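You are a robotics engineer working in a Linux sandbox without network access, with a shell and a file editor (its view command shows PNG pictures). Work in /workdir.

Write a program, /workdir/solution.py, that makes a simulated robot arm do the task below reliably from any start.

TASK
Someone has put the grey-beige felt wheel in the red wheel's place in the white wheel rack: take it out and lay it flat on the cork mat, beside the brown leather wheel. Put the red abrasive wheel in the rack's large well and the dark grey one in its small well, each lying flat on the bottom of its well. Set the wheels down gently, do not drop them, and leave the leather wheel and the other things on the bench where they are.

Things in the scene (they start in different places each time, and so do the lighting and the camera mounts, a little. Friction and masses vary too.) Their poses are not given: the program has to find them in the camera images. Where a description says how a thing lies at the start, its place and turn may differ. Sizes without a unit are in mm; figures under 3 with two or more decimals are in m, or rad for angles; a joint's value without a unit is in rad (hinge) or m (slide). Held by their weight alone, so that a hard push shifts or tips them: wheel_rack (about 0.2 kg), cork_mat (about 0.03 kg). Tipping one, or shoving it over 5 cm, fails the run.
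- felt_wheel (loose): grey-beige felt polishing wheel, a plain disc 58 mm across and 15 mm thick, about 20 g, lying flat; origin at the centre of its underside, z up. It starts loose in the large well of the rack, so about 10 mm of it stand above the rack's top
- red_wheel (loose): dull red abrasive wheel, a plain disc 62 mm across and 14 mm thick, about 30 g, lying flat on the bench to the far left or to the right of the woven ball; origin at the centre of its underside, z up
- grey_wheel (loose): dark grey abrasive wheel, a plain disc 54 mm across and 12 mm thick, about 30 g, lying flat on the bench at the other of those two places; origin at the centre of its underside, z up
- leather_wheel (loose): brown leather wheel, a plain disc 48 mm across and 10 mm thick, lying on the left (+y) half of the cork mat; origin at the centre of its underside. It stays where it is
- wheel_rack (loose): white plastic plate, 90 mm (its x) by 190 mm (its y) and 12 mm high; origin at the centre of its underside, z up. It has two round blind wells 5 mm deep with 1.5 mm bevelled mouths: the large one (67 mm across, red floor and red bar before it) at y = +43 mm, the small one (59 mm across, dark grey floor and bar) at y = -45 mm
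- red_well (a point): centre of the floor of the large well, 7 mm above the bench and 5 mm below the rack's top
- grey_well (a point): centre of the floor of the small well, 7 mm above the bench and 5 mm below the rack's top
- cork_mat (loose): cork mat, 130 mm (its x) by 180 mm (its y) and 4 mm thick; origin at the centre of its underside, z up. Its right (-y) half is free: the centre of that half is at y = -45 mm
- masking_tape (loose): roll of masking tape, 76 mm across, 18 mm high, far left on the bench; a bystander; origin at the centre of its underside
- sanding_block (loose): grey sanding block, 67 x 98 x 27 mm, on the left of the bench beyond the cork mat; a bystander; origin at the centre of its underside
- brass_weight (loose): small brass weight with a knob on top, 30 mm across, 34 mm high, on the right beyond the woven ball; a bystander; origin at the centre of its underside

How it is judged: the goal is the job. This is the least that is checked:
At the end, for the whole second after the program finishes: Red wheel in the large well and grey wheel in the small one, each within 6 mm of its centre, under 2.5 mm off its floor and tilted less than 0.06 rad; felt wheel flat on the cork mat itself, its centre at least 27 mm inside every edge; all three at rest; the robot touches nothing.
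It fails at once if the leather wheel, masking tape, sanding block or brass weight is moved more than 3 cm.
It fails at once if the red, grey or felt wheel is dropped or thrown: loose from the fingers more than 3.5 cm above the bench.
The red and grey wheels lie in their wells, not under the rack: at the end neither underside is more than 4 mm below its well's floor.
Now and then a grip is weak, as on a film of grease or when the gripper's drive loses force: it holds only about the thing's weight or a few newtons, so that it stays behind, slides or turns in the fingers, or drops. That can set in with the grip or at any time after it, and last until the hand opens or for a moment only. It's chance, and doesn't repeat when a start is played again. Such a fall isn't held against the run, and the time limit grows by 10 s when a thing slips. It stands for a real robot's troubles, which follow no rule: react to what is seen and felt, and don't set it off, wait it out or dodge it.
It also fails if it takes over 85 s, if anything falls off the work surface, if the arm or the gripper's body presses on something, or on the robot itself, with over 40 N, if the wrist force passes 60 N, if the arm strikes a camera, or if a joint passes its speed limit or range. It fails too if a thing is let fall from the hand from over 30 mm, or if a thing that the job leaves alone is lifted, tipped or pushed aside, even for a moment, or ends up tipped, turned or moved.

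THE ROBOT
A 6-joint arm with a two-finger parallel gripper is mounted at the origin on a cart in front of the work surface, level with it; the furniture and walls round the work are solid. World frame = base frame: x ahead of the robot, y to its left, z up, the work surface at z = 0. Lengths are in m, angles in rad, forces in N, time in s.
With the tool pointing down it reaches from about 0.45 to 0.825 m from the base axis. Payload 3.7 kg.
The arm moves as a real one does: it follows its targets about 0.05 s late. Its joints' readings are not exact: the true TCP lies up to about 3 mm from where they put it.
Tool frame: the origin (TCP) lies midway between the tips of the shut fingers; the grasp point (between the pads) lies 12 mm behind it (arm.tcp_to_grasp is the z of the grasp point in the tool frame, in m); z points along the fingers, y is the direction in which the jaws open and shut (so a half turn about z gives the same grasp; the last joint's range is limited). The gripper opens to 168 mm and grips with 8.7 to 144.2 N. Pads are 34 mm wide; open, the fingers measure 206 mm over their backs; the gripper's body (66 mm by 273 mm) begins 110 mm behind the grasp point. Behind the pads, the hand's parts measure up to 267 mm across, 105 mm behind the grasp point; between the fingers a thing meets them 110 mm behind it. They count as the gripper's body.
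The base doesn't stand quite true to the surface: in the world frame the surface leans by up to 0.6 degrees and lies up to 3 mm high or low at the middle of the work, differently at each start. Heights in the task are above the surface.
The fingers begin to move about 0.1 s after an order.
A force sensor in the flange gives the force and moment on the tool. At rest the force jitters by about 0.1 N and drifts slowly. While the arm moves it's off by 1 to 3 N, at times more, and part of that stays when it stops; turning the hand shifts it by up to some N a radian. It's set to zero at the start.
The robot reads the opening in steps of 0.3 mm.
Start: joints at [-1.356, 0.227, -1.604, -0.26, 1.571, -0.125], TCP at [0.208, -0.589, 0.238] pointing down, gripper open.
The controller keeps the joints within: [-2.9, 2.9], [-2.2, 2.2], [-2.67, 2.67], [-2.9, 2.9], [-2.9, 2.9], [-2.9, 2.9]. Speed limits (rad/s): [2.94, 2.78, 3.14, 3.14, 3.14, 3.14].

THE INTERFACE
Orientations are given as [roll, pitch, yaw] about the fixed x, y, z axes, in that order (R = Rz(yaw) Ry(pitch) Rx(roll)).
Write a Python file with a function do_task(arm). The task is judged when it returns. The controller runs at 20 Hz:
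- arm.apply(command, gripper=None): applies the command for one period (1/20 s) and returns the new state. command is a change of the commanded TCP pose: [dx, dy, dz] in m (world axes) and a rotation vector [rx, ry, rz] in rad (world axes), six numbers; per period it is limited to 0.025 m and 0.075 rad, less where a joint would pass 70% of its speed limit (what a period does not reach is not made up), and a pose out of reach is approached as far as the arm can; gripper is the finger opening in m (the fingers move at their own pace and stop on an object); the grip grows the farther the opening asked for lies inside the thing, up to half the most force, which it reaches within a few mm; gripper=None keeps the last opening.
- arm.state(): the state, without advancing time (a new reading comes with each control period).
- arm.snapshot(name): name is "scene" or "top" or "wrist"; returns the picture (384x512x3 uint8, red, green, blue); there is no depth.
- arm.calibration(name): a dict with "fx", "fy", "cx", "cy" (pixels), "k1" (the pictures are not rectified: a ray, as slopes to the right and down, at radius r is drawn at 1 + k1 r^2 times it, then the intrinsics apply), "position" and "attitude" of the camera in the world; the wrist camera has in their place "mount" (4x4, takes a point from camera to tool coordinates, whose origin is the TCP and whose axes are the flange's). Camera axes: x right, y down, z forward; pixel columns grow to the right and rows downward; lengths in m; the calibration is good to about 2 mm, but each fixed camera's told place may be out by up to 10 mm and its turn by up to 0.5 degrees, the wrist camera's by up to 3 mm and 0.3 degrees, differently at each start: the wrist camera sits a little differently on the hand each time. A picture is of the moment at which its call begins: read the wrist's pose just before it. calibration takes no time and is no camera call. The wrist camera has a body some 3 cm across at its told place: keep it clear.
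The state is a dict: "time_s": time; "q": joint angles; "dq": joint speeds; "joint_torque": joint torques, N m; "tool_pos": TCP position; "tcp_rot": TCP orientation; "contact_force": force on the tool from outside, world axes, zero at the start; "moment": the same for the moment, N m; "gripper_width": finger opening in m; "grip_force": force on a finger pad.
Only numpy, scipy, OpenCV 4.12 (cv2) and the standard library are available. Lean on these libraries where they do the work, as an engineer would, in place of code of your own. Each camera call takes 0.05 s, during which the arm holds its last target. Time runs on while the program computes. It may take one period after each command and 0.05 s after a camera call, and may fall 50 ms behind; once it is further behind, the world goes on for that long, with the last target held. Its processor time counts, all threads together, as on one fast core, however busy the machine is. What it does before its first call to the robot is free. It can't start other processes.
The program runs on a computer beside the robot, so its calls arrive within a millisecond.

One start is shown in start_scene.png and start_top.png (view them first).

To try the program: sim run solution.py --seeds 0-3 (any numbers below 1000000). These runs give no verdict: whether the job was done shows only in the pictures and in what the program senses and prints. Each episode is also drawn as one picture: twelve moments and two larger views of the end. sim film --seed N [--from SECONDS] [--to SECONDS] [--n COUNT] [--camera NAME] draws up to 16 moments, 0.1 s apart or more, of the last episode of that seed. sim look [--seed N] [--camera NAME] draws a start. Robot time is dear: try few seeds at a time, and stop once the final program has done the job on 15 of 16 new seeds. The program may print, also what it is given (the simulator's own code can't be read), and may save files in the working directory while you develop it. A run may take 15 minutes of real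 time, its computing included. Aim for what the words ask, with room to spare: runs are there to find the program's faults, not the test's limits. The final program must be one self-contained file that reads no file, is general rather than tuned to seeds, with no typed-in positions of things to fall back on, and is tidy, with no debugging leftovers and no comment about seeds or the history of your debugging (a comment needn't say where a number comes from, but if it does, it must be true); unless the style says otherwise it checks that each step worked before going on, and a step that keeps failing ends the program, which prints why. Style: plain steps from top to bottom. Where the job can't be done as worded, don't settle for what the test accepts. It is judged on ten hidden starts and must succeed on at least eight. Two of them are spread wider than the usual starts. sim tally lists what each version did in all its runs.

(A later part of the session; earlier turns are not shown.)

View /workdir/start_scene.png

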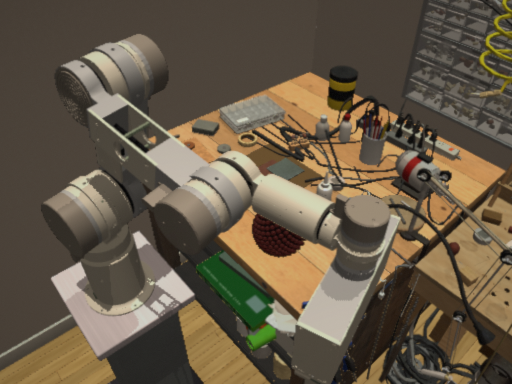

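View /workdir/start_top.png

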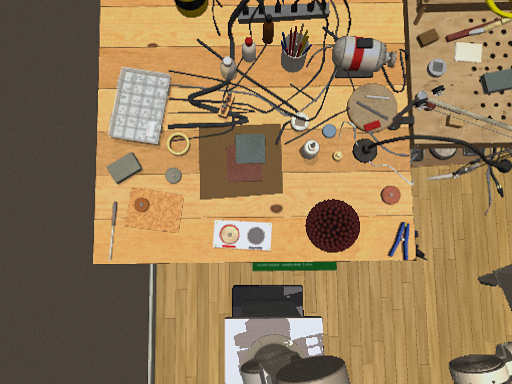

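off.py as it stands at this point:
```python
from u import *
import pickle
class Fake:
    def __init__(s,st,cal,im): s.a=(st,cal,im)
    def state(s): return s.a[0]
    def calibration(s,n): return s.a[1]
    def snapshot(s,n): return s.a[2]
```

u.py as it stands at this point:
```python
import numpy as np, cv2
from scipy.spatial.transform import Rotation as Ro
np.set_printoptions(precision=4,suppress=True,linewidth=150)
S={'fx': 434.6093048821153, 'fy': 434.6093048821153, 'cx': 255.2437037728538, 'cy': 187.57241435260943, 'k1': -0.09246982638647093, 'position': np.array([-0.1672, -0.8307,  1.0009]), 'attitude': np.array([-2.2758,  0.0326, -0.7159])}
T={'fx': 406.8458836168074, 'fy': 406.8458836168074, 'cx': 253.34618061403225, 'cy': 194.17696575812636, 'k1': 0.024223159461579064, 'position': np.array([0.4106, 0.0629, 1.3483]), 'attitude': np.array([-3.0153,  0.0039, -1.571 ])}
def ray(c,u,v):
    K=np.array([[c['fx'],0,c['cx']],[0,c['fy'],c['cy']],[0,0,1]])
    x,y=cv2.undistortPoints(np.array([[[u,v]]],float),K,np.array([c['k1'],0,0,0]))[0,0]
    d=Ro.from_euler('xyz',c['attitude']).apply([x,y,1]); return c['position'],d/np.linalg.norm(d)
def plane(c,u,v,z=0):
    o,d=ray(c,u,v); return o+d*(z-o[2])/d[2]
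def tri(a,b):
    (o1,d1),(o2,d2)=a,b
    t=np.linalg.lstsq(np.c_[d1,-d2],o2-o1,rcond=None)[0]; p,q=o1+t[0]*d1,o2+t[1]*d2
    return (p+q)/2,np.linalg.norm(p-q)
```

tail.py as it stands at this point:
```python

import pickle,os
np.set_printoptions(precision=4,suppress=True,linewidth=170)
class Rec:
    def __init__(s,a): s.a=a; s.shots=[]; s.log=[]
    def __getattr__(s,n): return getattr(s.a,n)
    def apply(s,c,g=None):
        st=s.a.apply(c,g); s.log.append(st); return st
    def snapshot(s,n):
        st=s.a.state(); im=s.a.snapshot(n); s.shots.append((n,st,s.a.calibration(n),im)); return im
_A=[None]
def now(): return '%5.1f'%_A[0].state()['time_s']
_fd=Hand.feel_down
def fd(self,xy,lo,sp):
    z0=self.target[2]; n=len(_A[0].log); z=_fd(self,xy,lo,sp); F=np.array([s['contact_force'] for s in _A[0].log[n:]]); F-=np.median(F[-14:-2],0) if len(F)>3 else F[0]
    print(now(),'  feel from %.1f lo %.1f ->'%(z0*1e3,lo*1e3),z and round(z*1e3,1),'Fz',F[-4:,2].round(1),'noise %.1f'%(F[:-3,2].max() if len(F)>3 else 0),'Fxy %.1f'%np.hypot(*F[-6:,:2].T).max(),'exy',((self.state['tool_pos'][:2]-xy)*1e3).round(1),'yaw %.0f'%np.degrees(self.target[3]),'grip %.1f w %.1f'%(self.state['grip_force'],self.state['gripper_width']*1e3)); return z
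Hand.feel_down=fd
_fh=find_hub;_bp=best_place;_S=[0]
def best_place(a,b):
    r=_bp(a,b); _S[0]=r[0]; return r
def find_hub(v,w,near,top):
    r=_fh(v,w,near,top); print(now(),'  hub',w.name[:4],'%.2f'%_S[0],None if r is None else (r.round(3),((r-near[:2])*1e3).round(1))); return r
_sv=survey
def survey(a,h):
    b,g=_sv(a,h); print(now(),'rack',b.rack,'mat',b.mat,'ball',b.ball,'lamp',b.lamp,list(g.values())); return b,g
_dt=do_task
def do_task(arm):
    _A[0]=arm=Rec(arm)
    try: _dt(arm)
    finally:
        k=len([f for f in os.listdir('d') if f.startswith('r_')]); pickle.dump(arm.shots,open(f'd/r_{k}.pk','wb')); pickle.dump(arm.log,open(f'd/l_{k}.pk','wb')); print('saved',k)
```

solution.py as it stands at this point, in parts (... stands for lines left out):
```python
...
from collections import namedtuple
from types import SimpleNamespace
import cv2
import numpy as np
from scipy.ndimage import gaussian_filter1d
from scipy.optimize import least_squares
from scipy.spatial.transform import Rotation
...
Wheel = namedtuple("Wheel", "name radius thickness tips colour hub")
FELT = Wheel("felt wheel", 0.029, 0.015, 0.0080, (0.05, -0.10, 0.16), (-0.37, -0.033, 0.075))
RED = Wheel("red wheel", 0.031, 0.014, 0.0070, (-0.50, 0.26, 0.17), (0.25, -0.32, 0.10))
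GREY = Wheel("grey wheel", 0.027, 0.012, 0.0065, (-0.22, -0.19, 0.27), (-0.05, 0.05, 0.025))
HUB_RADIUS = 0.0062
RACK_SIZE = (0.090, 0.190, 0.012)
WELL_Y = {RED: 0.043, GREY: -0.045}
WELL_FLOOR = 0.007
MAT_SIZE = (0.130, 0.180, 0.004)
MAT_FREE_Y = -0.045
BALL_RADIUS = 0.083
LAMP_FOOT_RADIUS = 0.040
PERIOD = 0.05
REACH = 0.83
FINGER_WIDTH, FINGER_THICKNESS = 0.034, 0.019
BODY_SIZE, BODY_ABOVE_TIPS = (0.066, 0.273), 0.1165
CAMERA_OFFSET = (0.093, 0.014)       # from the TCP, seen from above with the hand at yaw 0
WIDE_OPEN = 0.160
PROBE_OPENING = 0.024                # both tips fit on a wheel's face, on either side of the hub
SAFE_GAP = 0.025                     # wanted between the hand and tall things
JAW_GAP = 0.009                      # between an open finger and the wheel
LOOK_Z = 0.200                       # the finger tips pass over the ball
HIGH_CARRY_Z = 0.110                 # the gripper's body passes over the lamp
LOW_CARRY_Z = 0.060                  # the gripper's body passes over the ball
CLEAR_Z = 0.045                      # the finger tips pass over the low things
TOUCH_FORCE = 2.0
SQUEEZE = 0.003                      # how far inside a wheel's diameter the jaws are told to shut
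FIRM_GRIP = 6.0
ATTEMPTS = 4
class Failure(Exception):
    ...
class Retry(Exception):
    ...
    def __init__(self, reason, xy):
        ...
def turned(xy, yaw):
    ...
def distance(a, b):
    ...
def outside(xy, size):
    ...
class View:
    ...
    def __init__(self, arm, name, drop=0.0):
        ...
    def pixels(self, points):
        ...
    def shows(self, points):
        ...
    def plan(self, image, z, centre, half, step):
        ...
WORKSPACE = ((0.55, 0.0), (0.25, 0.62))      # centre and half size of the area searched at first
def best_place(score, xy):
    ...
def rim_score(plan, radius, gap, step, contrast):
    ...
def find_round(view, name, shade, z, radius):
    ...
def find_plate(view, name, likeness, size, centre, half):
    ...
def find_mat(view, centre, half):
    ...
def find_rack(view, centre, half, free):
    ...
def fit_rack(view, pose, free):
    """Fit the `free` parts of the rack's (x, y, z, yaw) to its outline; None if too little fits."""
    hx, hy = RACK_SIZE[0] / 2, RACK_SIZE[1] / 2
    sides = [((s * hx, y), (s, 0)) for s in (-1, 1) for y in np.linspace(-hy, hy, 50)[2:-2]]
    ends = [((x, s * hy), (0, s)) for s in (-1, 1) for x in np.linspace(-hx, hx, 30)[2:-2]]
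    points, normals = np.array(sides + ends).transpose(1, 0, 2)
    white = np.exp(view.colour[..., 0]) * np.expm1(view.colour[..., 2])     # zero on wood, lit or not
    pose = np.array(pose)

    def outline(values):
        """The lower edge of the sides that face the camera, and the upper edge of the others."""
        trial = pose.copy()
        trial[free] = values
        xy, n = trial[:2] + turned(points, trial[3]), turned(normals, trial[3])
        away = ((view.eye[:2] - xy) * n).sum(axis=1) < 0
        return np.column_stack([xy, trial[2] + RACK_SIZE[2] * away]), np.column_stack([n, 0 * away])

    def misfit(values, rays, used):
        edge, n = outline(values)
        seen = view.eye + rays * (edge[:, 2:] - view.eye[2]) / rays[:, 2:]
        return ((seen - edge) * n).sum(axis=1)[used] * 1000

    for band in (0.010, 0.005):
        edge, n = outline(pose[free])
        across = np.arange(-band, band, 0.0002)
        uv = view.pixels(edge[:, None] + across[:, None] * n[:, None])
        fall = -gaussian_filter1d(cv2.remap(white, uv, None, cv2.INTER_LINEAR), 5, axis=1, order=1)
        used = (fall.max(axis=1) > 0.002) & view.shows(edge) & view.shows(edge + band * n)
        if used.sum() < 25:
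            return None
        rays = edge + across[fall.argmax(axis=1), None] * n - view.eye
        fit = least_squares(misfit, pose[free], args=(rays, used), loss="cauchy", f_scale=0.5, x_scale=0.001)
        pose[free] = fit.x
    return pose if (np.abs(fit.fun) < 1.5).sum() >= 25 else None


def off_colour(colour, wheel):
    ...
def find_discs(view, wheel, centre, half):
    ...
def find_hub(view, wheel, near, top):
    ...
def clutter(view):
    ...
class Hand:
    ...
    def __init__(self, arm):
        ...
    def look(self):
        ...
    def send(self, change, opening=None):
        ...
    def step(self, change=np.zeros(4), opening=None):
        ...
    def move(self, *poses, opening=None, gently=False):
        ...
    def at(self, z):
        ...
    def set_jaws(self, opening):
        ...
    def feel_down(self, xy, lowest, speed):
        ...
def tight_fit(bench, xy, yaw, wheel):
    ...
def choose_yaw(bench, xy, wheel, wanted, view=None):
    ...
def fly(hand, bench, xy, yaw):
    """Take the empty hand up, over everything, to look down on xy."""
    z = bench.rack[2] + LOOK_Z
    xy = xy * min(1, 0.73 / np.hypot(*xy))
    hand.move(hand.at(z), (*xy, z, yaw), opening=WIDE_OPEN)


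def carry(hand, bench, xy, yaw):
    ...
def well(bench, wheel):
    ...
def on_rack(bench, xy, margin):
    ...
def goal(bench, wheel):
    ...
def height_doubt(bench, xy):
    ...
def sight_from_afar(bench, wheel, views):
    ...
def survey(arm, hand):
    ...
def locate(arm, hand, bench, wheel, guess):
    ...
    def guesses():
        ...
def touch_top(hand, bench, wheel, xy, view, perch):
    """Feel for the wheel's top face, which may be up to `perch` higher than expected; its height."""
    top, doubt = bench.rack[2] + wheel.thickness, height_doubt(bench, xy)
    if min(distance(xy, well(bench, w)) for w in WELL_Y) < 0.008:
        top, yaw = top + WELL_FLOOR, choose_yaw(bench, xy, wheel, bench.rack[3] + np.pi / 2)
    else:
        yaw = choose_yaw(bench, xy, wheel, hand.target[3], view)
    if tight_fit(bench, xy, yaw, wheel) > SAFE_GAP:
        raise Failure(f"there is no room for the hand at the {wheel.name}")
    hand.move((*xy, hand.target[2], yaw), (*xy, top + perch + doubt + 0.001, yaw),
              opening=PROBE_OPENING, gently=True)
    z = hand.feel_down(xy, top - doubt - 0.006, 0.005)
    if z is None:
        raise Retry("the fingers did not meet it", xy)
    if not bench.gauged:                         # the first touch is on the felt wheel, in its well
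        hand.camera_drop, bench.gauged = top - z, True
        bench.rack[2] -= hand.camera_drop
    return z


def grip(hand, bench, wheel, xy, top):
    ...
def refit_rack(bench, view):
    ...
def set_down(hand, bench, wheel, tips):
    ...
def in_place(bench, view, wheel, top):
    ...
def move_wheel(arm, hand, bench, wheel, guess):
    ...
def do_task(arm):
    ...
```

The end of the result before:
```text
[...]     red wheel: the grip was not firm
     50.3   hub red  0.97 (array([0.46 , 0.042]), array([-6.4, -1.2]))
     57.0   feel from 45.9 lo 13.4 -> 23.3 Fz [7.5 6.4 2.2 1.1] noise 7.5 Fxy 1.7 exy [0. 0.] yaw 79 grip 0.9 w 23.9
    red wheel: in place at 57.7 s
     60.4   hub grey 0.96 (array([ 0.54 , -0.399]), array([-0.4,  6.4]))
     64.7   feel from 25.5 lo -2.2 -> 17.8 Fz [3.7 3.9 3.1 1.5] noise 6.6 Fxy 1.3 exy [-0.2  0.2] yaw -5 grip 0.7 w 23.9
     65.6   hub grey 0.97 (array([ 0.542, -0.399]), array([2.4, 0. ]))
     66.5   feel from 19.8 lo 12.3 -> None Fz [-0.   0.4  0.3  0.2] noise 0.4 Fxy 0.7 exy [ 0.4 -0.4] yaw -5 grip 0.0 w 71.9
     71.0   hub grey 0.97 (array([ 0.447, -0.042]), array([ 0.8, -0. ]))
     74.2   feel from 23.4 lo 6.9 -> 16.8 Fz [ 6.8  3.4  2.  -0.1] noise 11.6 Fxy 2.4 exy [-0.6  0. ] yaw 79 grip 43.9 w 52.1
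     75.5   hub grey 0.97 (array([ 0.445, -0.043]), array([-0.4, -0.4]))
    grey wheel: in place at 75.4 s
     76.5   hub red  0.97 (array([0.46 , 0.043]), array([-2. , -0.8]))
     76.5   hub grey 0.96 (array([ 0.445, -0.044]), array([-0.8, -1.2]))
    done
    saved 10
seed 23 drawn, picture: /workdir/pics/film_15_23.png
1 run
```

```bash
cd /workdir; cat > t12.py <<'E'
from off import *
import glob
src=open('solution.py').read()
A={};exec(src,A)
B={};exec(src.replace("np.exp(view.colour[..., 0]) * np.expm1(view.colour[..., 2])","view.colour[..., 2].copy()").replace("fall.max(axis=1) > 0.002","fall.max(axis=1) > 0.005"),B)
crops=[]
for k in range(5,12):
  sh=[s for s in pickle.load(open(f'd/r_{k}.pk','rb')) if s[0]=='wrist']
  for M in (A,B):
    V=lambda s:M['View'](Fake(*s[1:]),s[0])
    v=V(sh[1]); R=M['find_rack'](v,v.tcp,.15,[0,1,2,3]); o='%d z%.1f '%(k,R[2]*1e3)
    for s in sh[2:]:
        v=V(s)
        if .04<v.tcp[2]<.13 and M['distance'](v.tcp,R)<.06:
            f=M['fit_rack'](v,R,[0,1]); o+=' [%+3.0f z%3.0f: %s]'%((v.tcp[1]-R[1])*1e3,v.tcp[2]*1e3,'None' if f is None else '%.1f %.1f'%tuple((f-R)[:2]*1e3))
    print(o)
  crops.append(cv2.resize(sh[-1][3][90:290,215:330,::-1],None,fx=2.5,fy=2.5,interpolation=cv2.INTER_CUBIC))
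cv2.imwrite('m.png',np.hstack(crops))
E
python3 t12.py
```

View /workdir/m.png

```text
5 z3.9  [+43 z 56: 0.7 -1.9] [+41 z 45: 0.7 -1.9] [-47 z 58: 0.8 -0.1] [-45 z 45: 0.9 0.1] [ -0 z109: 0.5 -0.1]
5 z4.5  [+43 z 56: 0.7 -0.8] [+41 z 45: 0.8 -0.6] [-47 z 58: 0.8 -0.2] [-45 z 45: 0.9 -0.0] [ -0 z109: 0.5 -0.1]
6 z4.4  [-45 z 55: 1.2 0.1] [-45 z 44: 1.3 0.3] [+43 z 57: 1.5 0.4] [+44 z 44: 1.7 -0.3] [ -1 z109: 0.9 0.3]
6 z5.8  [-45 z 55: 1.2 -0.5] [-46 z 44: 1.3 -0.3] [+43 z 57: 1.4 0.5] [+43 z 44: 1.6 0.5] [ -1 z109: 0.9 0.3]
7 z2.7  [-43 z 57: 0.7 -0.5] [-44 z 46: 0.8 -0.4] [+41 z 59: 0.8 -1.1] [+41 z 46: 0.9 -1.0] [ -1 z111: 0.6 -0.3]
7 z3.6  [-43 z 57: 0.6 -0.8] [-45 z 46: 0.7 -0.7] [+41 z 59: 0.8 -1.0] [+40 z 46: 0.8 -1.0] [ -1 z111: 0.6 -0.2]
8 z4.1  [-45 z 56: 0.5 -0.1] [-44 z 46: 0.6 0.1] [+42 z 59: 0.7 -0.6] [+42 z 45: 0.8 -0.3] [ -1 z110: 0.4 -0.1]
8 z5.6  [-45 z 56: 0.4 -0.5] [-45 z 46: 0.5 -0.4] [+42 z 59: 0.7 -0.5] [+42 z 45: 0.7 -0.3] [ -1 z110: 0.4 -0.1]
9 z7.2  [+43 z 58: 1.3 -0.4] [+42 z 47: 1.3 -0.7] [-46 z 58: 1.0 1.0] [-44 z 47: 1.1 1.2] [ +1 z112: 0.7 0.9]
9 z8.7  [+43 z 58: 1.3 0.1] [+41 z 47: 1.3 0.2] [-46 z 58: 0.9 0.2] [-45 z 47: 1.0 0.5] [ +0 z112: 0.6 0.4]
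10 z8.5  [+43 z 58: 0.9 0.5] [-44 z 59: 1.4 -0.2] [-44 z 47: 1.5 -0.1] [ -0 z112: 1.3 -0.2]
10 z9.3  [+42 z 58: 0.8 0.4] [-44 z 59: 1.3 -0.6] [-44 z 47: 1.4 -0.4] [ -1 z112: 1.2 -0.2]
11 z2.7  [-44 z 58: 0.9 1.3] [+44 z 60: 1.1 -0.4] [+42 z 48: 1.0 -0.4] [ -1 z112: 0.5 1.0]
11 z4.0  [-44 z 58: 0.8 0.7] [+43 z 60: 1.2 0.0] [+41 z 48: 1.1 0.0] [ -1 z112: 0.5 0.8]
```

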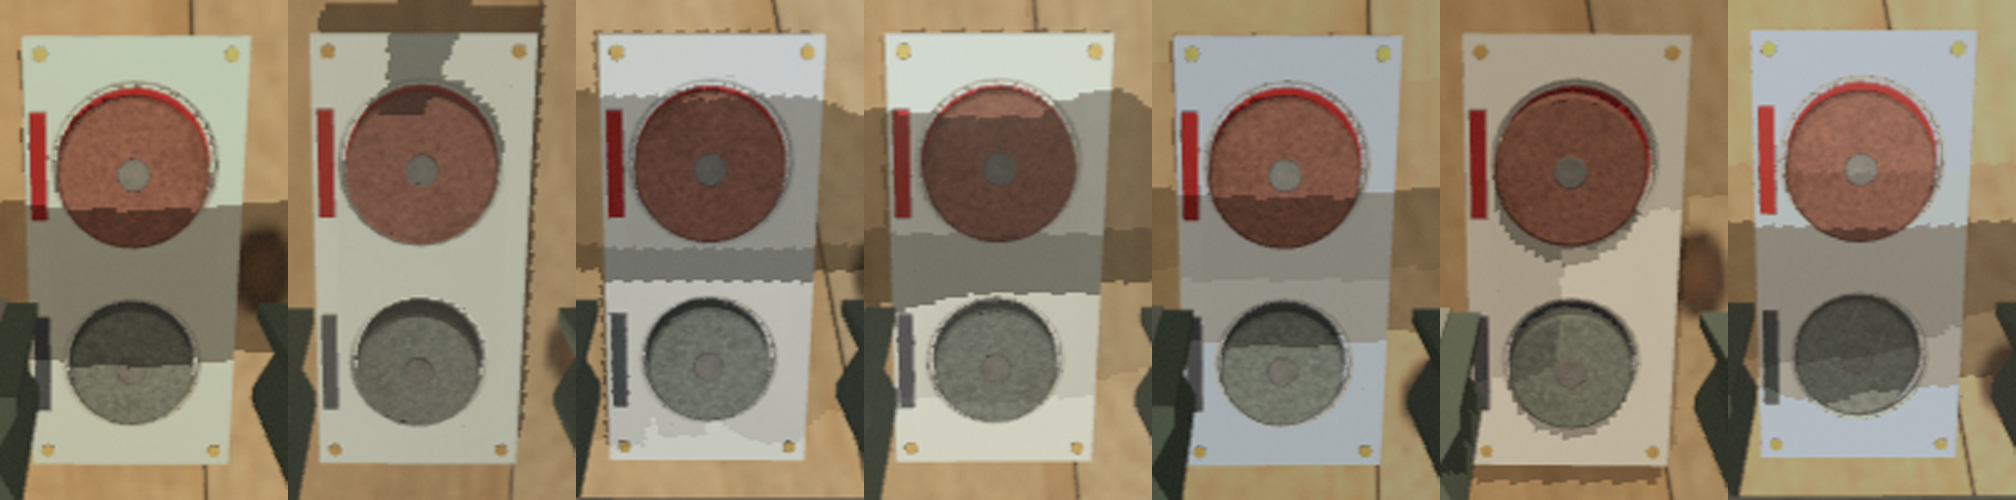

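```bash
cd /workdir; cat > t13.py <<'E'
from u import *
import pickle,glob
L=[s for f in glob.glob('d/l_*.pk') for s in pickle.load(open(f,'rb'))[::10]]
q=np.array([s['q'] for s in L]);p=np.array([s['tool_pos'] for s in L])
c,s=np.cos(q[:,0]),np.sin(q[:,0]); r=p[:,0]*c+p[:,1]*s; d=-p[:,0]*s+p[:,1]*c; print('d',d.mean(),d.std(), q.min(0),q.max(0))
f=lambda a,b:np.c_[np.sin(a),np.cos(a),np.sin(a-b),np.cos(a-b),a*0+1]
A=f(q[:,1],q[:,2]); cr,*e=np.linalg.lstsq(A,r,rcond=None); cz=np.linalg.lstsq(A,p[:,2],rcond=None)[0]; print(cr,cz,np.std(A@cr-r))
a,b=[x.ravel() for x in np.meshgrid(np.arange(-1,2.2,.003),np.arange(-2.67,0,.003))]; F=f(a,b); R=np.hypot(F@cr,d.mean()); Z=F@cz
for z in (0,.02,.06,.11,.2,.22,.24): k=abs(Z-z)<.001; print(z,R[k].min(),R[k].max())
E
python3 t13.py
```

```text
d 0.07800005491858712 5.897338997715453e-05 [-1.3561 -0.4274 -2.5765 -1.2374  1.5695 -2.3512] [ 0.5495  0.795  -1.3009 -0.2415  1.572   1.1294]
[ 0.3337 -0.002   0.326  -0.0001  0.2319] [-0.0007  0.3332  0.0002  0.3256 -0.0026] 0.0008295262089490413
0 0.39222328475963714 0.8950215055866607
0.02 0.39044780253274675 0.8945776774753786
0.06 0.3788820941448004 0.8919178846956389
0.11 0.34428071024328877 0.8851082512745088
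0.2 0.28615100340699084 0.8626962701105481
0.22 0.2842874887062473 0.8556396425000566
0.24 0.2811286527353671 0.8482856280207377
```

```bash
cd /workdir; python3 - <<'E'
s=open('solution.py').read()
def rep(a,b):
    global s
    assert s.count(a)==1,a
    s=s.replace(a,b)
rep("white = np.exp(view.colour[..., 0]) * np.expm1(view.colour[..., 2])     # zero on wood, lit or not","white = view.colour[..., 2].copy()           # the rack is bluer than wood, in light or shade")
rep("fall.max(axis=1) > 0.002","fall.max(axis=1) > 0.005")
rep("top - doubt - 0.006, 0.005","top - doubt - 0.010, 0.005")
rep('''        top, yaw = top + WELL_FLOOR, choose_yaw(bench, xy, wheel, bench.rack[3] + np.pi / 2)
''','''        top, perch = top + WELL_FLOOR, min(perch, 0.007)          # in a well, or at worst on its rim
        yaw = choose_yaw(bench, xy, wheel, bench.rack[3] + np.pi / 2)
''')
rep("LOOK_Z = 0.200 ","LOOK_Z = 0.210 ")
rep('''    xy = xy * min(1, 0.73 / np.hypot(*xy))
''','')
open('solution.py','w').write(s)
E
sed -n '1,60p;235,600p' solution.py; python3 -m pyflakes solution.py; awk 'length>115' solution.py
```

```text
"""Lay the felt wheel on the cork mat, then the red and grey wheels in their wells.

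The top camera gives rough places, the wrist camera exact ones, and touch gives the heights.
Poses of the hand are (x, y, z, yaw), always with the fingers pointing down.
"""
from collections import namedtuple
from types import SimpleNamespace

import cv2
import numpy as np
from scipy.ndimage import gaussian_filter1d
from scipy.optimize import least_squares
from scipy.spatial.transform import Rotation

# Colours are (log G, log R/G, log B/G), less the same for the lit bench top.
# hub: the colour of the round mark at a wheel's centre, less that of its face.
# tips: how far above the wheel's underside the finger tips grip it.
Wheel = namedtuple("Wheel", "name radius thickness tips colour hub")
FELT = Wheel("felt wheel", 0.029, 0.015, 0.0080, (0.05, -0.10, 0.16), (-0.37, -0.033, 0.075))
RED = Wheel("red wheel", 0.031, 0.014, 0.0070, (-0.50, 0.26, 0.17), (0.25, -0.32, 0.10))
GREY = Wheel("grey wheel", 0.027, 0.012, 0.0065, (-0.22, -0.19, 0.27), (-0.05, 0.05, 0.025))
HUB_RADIUS = 0.0062

RACK_SIZE = (0.090, 0.190, 0.012)
WELL_Y = {RED: 0.043, GREY: -0.045}
WELL_FLOOR = 0.007
MAT_SIZE = (0.130, 0.180, 0.004)
MAT_FREE_Y = -0.045
BALL_RADIUS = 0.083
LAMP_FOOT_RADIUS = 0.040

PERIOD = 0.05
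REACH = 0.83
FINGER_WIDTH, FINGER_THICKNESS = 0.034, 0.019
BODY_SIZE, BODY_ABOVE_TIPS = (0.066, 0.273), 0.1165
CAMERA_OFFSET = (0.093, 0.014)       # from the TCP, seen from above with the hand at yaw 0
WIDE_OPEN = 0.160
PROBE_OPENING = 0.024                # both tips fit on a wheel's face, on either side of the hub
SAFE_GAP = 0.025                     # wanted between the hand and tall things
JAW_GAP = 0.009                      # between an open finger and the wheel
LOOK_Z = 0.210                       # the finger tips pass over the ball
HIGH_CARRY_Z = 0.110                 # the gripper's body passes over the lamp
LOW_CARRY_Z = 0.060                  # the gripper's body passes over the ball
CLEAR_Z = 0.045                      # the finger tips pass over the low things
TOUCH_FORCE = 2.0
SQUEEZE = 0.003                      # how far inside a wheel's diameter the jaws are told to shut
FIRM_GRIP = 6.0
ATTEMPTS = 4


class Failure(Exception):
    """The job cannot go on."""


class Retry(Exception):
    """A step went wrong; the wheel should be sought again near `xy`."""

    def __init__(self, reason, xy):
        super().__init__(reason)
        self.xy = np.array(xy)

def find_discs(view, wheel, centre, half):
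    """The few places that look most like the wheel, as (score, xy), best first."""
    step = 0.0025
    plan, xy = view.plan(view.colour, 0.7 * wheel.thickness, centre, half, step)
    face = cv2.getStructuringElement(cv2.MORPH_ELLIPSE, (int(1.6 * wheel.radius / step) | 1,) * 2)
    score = rim_score(plan, wheel.radius, 0.005, step, lambda d: np.sqrt((d * d) @ np.float32([1, 16, 16])))
    score -= cv2.filter2D(off_colour(plan, wheel), -1, face / face.sum())
    discs = []
    for _ in range(4):
        discs.append(best_place(score, xy))
        score[np.linalg.norm(xy - discs[-1][1], axis=2) < wheel.radius] = -np.inf
    return [disc for disc in discs if disc[0] > 0.35]


def find_hub(view, wheel, near, top):
    """The wheel's exact centre, from the mark on its top face at height `top`; None if not there."""
    step, n = 0.0004, 27
    plan, xy = view.plan(view.colour, top, near, 0.027, step)
    plan = cv2.GaussianBlur(plan, (0, 0), 1.8)
    shade = plan @ (np.float32([0.01, 1, 1]) * np.float32(wheel.hub))     # shadows make brightness unreliable
    radius = np.hypot(*(np.indices((2 * n + 1, 2 * n + 1)) - n)) * step
    mark = np.clip((HUB_RADIUS - radius) / 0.0016 + 0.5, 0, 1).astype(np.float32)
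    score, at = best_place(cv2.matchTemplate(shade, mark, cv2.TM_CCOEFF_NORMED), xy[n:-n, n:-n])
    face = plan[np.abs(np.linalg.norm(xy - at, axis=2) - 0.012) < 0.003]
    return at if score > 0.78 and np.median(off_colour(face, wheel)) < 0.6 else None


def clutter(view):
    """0 on bare bench and 1 on things: they differ in hue from the wood, or from their surroundings."""
    colour = cv2.GaussianBlur(view.colour, (0, 0), 1)
    hues = np.clip(128 + 200 * colour, 0, 255).astype(np.uint8)
    local = (hues.astype(np.float32) - cv2.medianBlur(hues, 41)) / 200
    return np.max([(colour[..., 2] - 0.10) / 0.1, (colour[..., 1] - 0.22) / 0.1,
                   (-local[..., 1] - 0.03) / 0.04, (np.abs(local[..., 2]) - 0.04) / 0.05], axis=0).clip(0, 1)


# ---------------------------------------------------------------- moving

class Hand:
    """The arm's motions, the gripper and the wrist camera."""

    def __init__(self, arm):
        self.arm, self.state = arm, arm.state()
        self.target = np.append(self.state["tool_pos"], self.state["tcp_rot"][2])
        self.held = None
        self.camera_drop = 0.0

    def look(self):
        return View(self.arm, "wrist", self.camera_drop)

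    def send(self, change, opening=None):
        self.state = self.arm.apply([*change[:3], 0, 0, change[3]], opening)
        self.target = self.target + change

    def step(self, change=np.zeros(4), opening=None):
        """One period; brakes and raises Retry if the fingers have shut on nothing in place of the wheel."""
        self.send(change, opening)
        if (self.held and self.state["grip_force"] < 0.2
                and self.state["gripper_width"] < 2 * self.held.radius - SQUEEZE + 0.001):
            self.held = None
            for share in (0.7, 0.4, 0.15):
                self.send(share * change)
            raise Retry("it slipped out of the fingers", self.state["tool_pos"][:2])

    def move(self, *poses, opening=None, gently=False):
        """Run smoothly through the poses and come to rest at the last; `gently` avoids overshoot."""
        path = np.array([self.target, *poses])
        legs = np.abs(np.diff(path, axis=0))
        seconds = np.max([np.hypot(legs[:, 0], legs[:, 1]) / (0.3 if self.held else 0.4),
                          legs[:, 2] / 0.2, legs[:, 3] / 1.1], axis=0)
        ticks = np.append(0, np.cumsum(seconds + 1e-6)) / PERIOD
        window = np.hanning(20 if gently else int(min(6 + 2 * ticks[-1], 13)))[1:-1]
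        t = np.arange(2 - len(window), np.ceil(ticks[-1]) + len(window))
        smooth = [np.convolve(np.interp(t, ticks, p), window / window.sum(), "valid") for p in path.T]
        for pose in np.column_stack(smooth):
            self.step(pose - self.target, opening)
        for _ in range(6):
            self.step()
            if np.abs(self.state["dq"]).max() < 0.015:
                break
        if np.linalg.norm(self.state["tool_pos"] - self.target[:3]) > 0.008:
            raise Failure(f"the arm cannot reach {self.target[:3].round(3)}")

    def at(self, z):
        """The present pose, at another height."""
        return (*self.target[:2], z, self.target[3])

    def set_jaws(self, opening):
        """Move the fingers and wait until they arrive, or stop on something."""
        for tick in range(30):
            before = self.state["gripper_width"]
            self.step(opening=opening)
            if tick >= 4 and abs(self.state["gripper_width"] - before) < 0.0005:
                break

    def feel_down(self, xy, lowest, speed):
        """Sink over xy until something is touched; the TCP's height there, or None at `lowest`."""
        forces = [self.state["contact_force"][2]]
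        while self.target[2] > lowest:
            drift = np.clip(0.2 * (xy - self.state["tool_pos"][:2]), -0.0003, 0.0003)
            self.step(np.array([*drift, -speed * PERIOD, 0]))
            forces.append(self.state["contact_force"][2])
            free = np.median(forces[-12:-1])
            if forces[-1] - free > TOUCH_FORCE:
                z = self.state["tool_pos"][2]
                for _ in range(8):               # take the load off again
                    self.step(np.array([0, 0, 0.0002, 0]))
                    if self.state["contact_force"][2] - free < TOUCH_FORCE:
                        break
                return z
        return None


def tight_fit(bench, xy, yaw, wheel):
    """By how much the hand, lowered on xy, lacks a safe distance from the ball and the tall things."""
    ball = turned(bench.ball - xy, -yaw)
    fingers = (FINGER_WIDTH, 2 * (wheel.radius + JAW_GAP + FINGER_THICKNESS))
    gaps = [np.hypot(outside(ball, BODY_SIZE), BODY_ABOVE_TIPS + wheel.tips - BALL_RADIUS) - BALL_RADIUS,
            outside(ball, fingers) - BALL_RADIUS,
            distance(ball, CAMERA_OFFSET) - BALL_RADIUS]
    # Beyond the ball, a bottle stands level with the lamp's foot, and the lamp arches off to the right.
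    corners = xy + turned(np.array([(1, 1), (1, -1), (-1, 1), (-1, -1)]) * BODY_SIZE / 2, yaw)
    gaps += [bench.lamp[0] - 0.015 - x for x, y in corners if y < bench.ball[1] + 0.15]
    x, y = xy + turned(CAMERA_OFFSET, yaw)
    if y < bench.lamp[1] - 0.05:
        gaps.append(bench.lamp[0] - 0.030 - x)
    return max(0.0, SAFE_GAP - min(gaps))


def choose_yaw(bench, xy, wheel, wanted, view=None):
    """The yaw near `wanted` that suits the hand at xy; with a view, also clear of low things."""
    bearing = np.arctan2(xy[1], xy[0])
    yaws = [yaw for yaw in wanted + np.radians(np.arange(-330, 331, 6)) if -2.8 < yaw - bearing < 2.45]
    costs = np.array([100 * tight_fit(bench, xy, yaw, wheel) + 0.05 * abs(yaw - wanted) for yaw in yaws])
    if view is not None:
        things, cells = view.plan(clutter(view), bench.rack[2] + 0.015, xy, 0.08, 0.002)
        things[np.linalg.norm(cells - xy, axis=2) < wheel.radius + 0.006] = 0
        finger = (0, wheel.radius + JAW_GAP + FINGER_THICKNESS / 2)
        for i, yaw in enumerate(yaws):
            gap = outside(np.abs(turned(cells - xy, -yaw)) - finger, (FINGER_WIDTH, FINGER_THICKNESS))
            weight = (1 - gap / 0.014).clip(0)
            costs[i] += 12 * (weight * things).sum() / weight.sum()
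    return yaws[costs.argmin()]


def fly(hand, bench, xy, yaw):
    """Take the empty hand up, over everything, to look down on xy."""
    z = bench.rack[2] + LOOK_Z
    hand.move(hand.at(z), (*xy, z, yaw), opening=WIDE_OPEN)


def carry(hand, bench, xy, yaw):
    """Take the held wheel to above xy, keeping low: round the far side of the ball, not over it."""
    start = hand.target[:2] - bench.ball
    first, last = np.arctan2(*start[::-1]), np.arctan2(*(xy - bench.ball)[::-1])
    z = bench.rack[2] + (HIGH_CARRY_Z if start[1] < 0.1 else LOW_CARRY_Z)
    hand.move(hand.at(z), gently=True)
    angles = np.arange(first + 0.3, last - 0.3, 0.3) if start[1] < 0.1 else []
    way = [bench.ball + turned((BALL_RADIUS + 0.08, 0), angle) for angle in angles]
    yaws = np.linspace(hand.target[3], yaw, len(way) + 2)[1:-1]
    hand.move(*[(*p, z, a) for p, a in zip(way, yaws)], (*xy, z, yaw), (*xy, bench.rack[2] + 0.055, yaw))


# ---------------------------------------------------------------- the steps

def well(bench, wheel):
    return bench.rack[:2] + turned((0, WELL_Y[wheel]), bench.rack[3])


def on_rack(bench, xy, margin):
    return outside(turned(xy - bench.rack[:2], -bench.rack[3]), RACK_SIZE) <= margin


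def goal(bench, wheel):
    """Where the wheel belongs: xy, the height it rests at, the tolerance of each, and the hand's yaw."""
    if wheel is FELT:
        xy = bench.mat[:2] + turned((0, MAT_FREE_Y), bench.mat[2])
        return SimpleNamespace(xy=xy, z=bench.rack[2] + MAT_SIZE[2], within=0.010,
                               z_within=height_doubt(bench, xy), yaw=bench.mat[2] + np.pi / 2)
    return SimpleNamespace(xy=well(bench, wheel), z=bench.rack[2] + WELL_FLOOR, within=0.0035,
                           z_within=0.0022, yaw=bench.rack[3] + np.pi / 2)


def height_doubt(bench, xy):
    """How far the bench at xy may lie from its height under the rack: it leans, and the arm sags."""
    return 0.003 + 0.018 * distance(xy, bench.rack)


def sight_from_afar(bench, wheel, views):
    """Where on the bench the fixed cameras suggest that the wheel lies, likeliest first."""
    discs = [(score, xy) for view in views for score, xy in find_discs(view, wheel, *WORKSPACE)
             if not on_rack(bench, xy, 0)]
    return [xy for _, xy in sorted(discs, key=lambda disc: -disc[0])]


def survey(arm, hand):
    """Find the things that stay in place, and roughly where the wheels are."""
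    top = View(arm, "top")
    bench = SimpleNamespace(gauged=False, placed={})
    bench.rack = rough_rack = find_rack(top, *WORKSPACE, free=[0, 1, 3])
    ball = find_round(top, "woven ball", (-1.7, 1.7, 0), BALL_RADIUS, BALL_RADIUS)
    lamp = find_round(top, "lamp's foot", (-1.25, 0, 1.25), 0.008, LAMP_FOOT_RADIUS)
    rough_mat = find_mat(top, (0.5, rough_rack[1] + 0.33), (0.2, 0.33))

    z, yaw = hand.target[2], rough_rack[3] + np.pi / 2
    hand.move((ball[0] + 0.03, ball[1], z, 0), (rough_mat[0] + 0.02, rough_mat[1] - 0.07, z, yaw))
    bench.mat = find_mat(hand.look(), rough_mat, 0.15)
    scene = View(arm, "scene")
    sightings = {wheel: next(iter(sight_from_afar(bench, wheel, [top, scene])), None) for wheel in WELL_Y}
    hand.move((*well(bench, RED), LOOK_Z, yaw))
    bench.rack = find_rack(hand.look(), rough_rack, 0.15, free=[0, 1, 2, 3])

    top_error = rough_rack[:2] - bench.rack[:2]
    bench.ball, bench.lamp = ball - top_error, lamp - top_error
    return bench, sightings


def locate(arm, hand, bench, wheel, guess):
    """Look down on the guess, then where the fixed cameras suggest; the wheel's centre and the view."""
    def guesses():
        if guess is not None:
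            yield guess
        yield from sight_from_afar(bench, wheel, [View(arm, "top"), View(arm, "scene")])[:3]

    others = [xy for other, xy in bench.placed.items() if other is not wheel]
    for spot in guesses():
        fly(hand, bench, spot, choose_yaw(bench, spot, wheel, goal(bench, wheel).yaw))
        view = hand.look()
        for near in [spot] + [xy for _, xy in find_discs(view, wheel, spot, 0.2)]:
            top = bench.rack[2] + wheel.thickness + WELL_FLOOR * on_rack(bench, near, 0)
            xy = find_hub(view, wheel, near, top)
            if xy is None or any(distance(xy, other) < 0.015 for other in others):
                continue
            if distance(xy, spot) > 0.04:
                fly(hand, bench, xy, choose_yaw(bench, xy, wheel, hand.target[3]))
                view = hand.look()
            return xy, view
    raise Failure(f"cannot find the {wheel.name}")


def touch_top(hand, bench, wheel, xy, view, perch):
    """Feel for the wheel's top face, which may be up to `perch` higher than expected; its height."""
    top, doubt = bench.rack[2] + wheel.thickness, height_doubt(bench, xy)
    if min(distance(xy, well(bench, w)) for w in WELL_Y) < 0.008:
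        top, perch = top + WELL_FLOOR, min(perch, 0.007)          # in a well, or at worst on its rim
        yaw = choose_yaw(bench, xy, wheel, bench.rack[3] + np.pi / 2)
    else:
        yaw = choose_yaw(bench, xy, wheel, hand.target[3], view)
    if tight_fit(bench, xy, yaw, wheel) > SAFE_GAP:
        raise Failure(f"there is no room for the hand at the {wheel.name}")
    hand.move((*xy, hand.target[2], yaw), (*xy, top + perch + doubt + 0.001, yaw),
              opening=PROBE_OPENING, gently=True)
    z = hand.feel_down(xy, top - doubt - 0.010, 0.005)
    if z is None:
        raise Retry("the fingers did not meet it", xy)
    if not bench.gauged:                         # the first touch is on the felt wheel, in its well
        hand.camera_drop, bench.gauged = top - z, True
        bench.rack[2] -= hand.camera_drop
    return z


def grip(hand, bench, wheel, xy, top):
    """From the touch on its top: open, centre on the wheel, sink beside it and shut.

    Returns how far above the wheel's underside the finger tips are.
    """
    hand.move(hand.at(top + 0.002))
    hand.set_jaws(2 * (wheel.radius + JAW_GAP))
    centre = find_hub(hand.look(), wheel, xy, top)
    if centre is None:
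        raise Retry("it is not between the fingers", xy)
    if wheel is FELT and distance(centre, well(bench, RED)) < 0.008:
        centre = (centre + well(bench, RED)) / 2          # so that the jaws draw it off the well's wall
    if distance(centre, hand.target) > 0.003:
        hand.move((*centre, *hand.target[2:]))
    if hand.feel_down(centre, top - wheel.thickness + wheel.tips, 0.008) is not None:
        raise Retry("a finger landed on something", centre)
    for _ in range(2):
        hand.set_jaws(2 * wheel.radius - SQUEEZE)
        if hand.state["grip_force"] >= FIRM_GRIP:
            hand.held = wheel
            return hand.state["tool_pos"][2] - (top - wheel.thickness)
        hand.set_jaws(2 * (wheel.radius + JAW_GAP))
    raise Retry("the grip was not firm", centre)


def refit_rack(bench, view):
    """Follow the rack if it has been nudged."""
    rack = fit_rack(view, bench.rack, free=[0, 1])
    if rack is not None:
        bench.rack = rack


def set_down(hand, bench, wheel, tips):
    """Carry the wheel to its place, lower it until it bears, and let go; its top's height there."""
    place = goal(bench, wheel)
    carry(hand, bench, place.xy, choose_yaw(bench, place.xy, wheel, place.yaw))
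    view = hand.look()
    if wheel in WELL_Y:
        refit_rack(bench, view)
        place = goal(bench, wheel)
    centre = find_hub(view, wheel, view.tcp, view.tcp[2] - tips + wheel.thickness)

    bearing = place.z + tips
    lowest = bearing - place.z_within - tips
    if centre is not None and distance(centre, view.tcp) < 0.008:
        aim = place.xy - (centre - view.tcp[:2])
        hand.move((*aim, bearing + max(0.007, place.z_within + 0.001), hand.target[3]), gently=True)
        z = hand.feel_down(aim, lowest, 0.004)
    else:                                        # it has turned or slid in the fingers: feel all the way
        z = hand.feel_down(place.xy, lowest, 0.008)

    hand.held = None
    hand.set_jaws(2 * wheel.radius + 0.012)
    hand.move(hand.at(bench.rack[2] + CLEAR_Z))
    if z is None or z > bearing + place.z_within:
        raise Retry("it did not come to rest at the right height", place.xy)
    return (place.z if wheel in WELL_Y else z - tips) + wheel.thickness


def in_place(bench, view, wheel, top):
    """Whether the view shows the wheel, with its top at this height, centred on its place."""
    if wheel in WELL_Y:
        refit_rack(bench, view)
    place = goal(bench, wheel)
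    centre = find_hub(view, wheel, place.xy, top)
    return centre is not None and distance(centre, place.xy) < place.within


def move_wheel(arm, hand, bench, wheel, guess):
    """Bring one wheel to its place; after any mishap, find it again and start over."""
    start = None
    for _ in range(ATTEMPTS):
        try:
            xy, view = locate(arm, hand, bench, wheel, guess)
            if start is None and wheel not in bench.placed:
                start, perch = xy, 0.0
            else:                                # after a mishap it may lean on something, or lie on the rack
                perch = 0.005 if start is not None and distance(xy, start) < 0.005 else 0.018
            top = touch_top(hand, bench, wheel, xy, view, perch)

            place = goal(bench, wheel)
            if distance(xy, place.xy) < 1.5 * place.within and abs(top - wheel.thickness - place.z) < place.z_within:
                hand.move(hand.at(bench.rack[2] + CLEAR_Z))
            else:
                tips = grip(hand, bench, wheel, xy, top)
                top = set_down(hand, bench, wheel, tips)
                if not in_place(bench, hand.look(), wheel, top):
                    raise Retry("it does not lie in its place", place.xy)
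            bench.placed[wheel] = place.xy
            print(f"{wheel.name}: in place at {hand.state['time_s']:.1f} s")
            return
        except Retry as trouble:
            print(f"{wheel.name}: {trouble}")
            guess = trouble.xy
            hand.move(hand.at(max(hand.target[2], bench.rack[2] + CLEAR_Z)))
    raise Failure(f"gave up on the {wheel.name} after {ATTEMPTS} attempts")


def do_task(arm):
    hand = Hand(arm)
    try:
        bench, sightings = survey(arm, hand)
        move_wheel(arm, hand, bench, FELT, well(bench, RED))

            if distance(xy, place.xy) < 1.5 * place.within and abs(top - wheel.thickness - place.z) < place.z_within:
```

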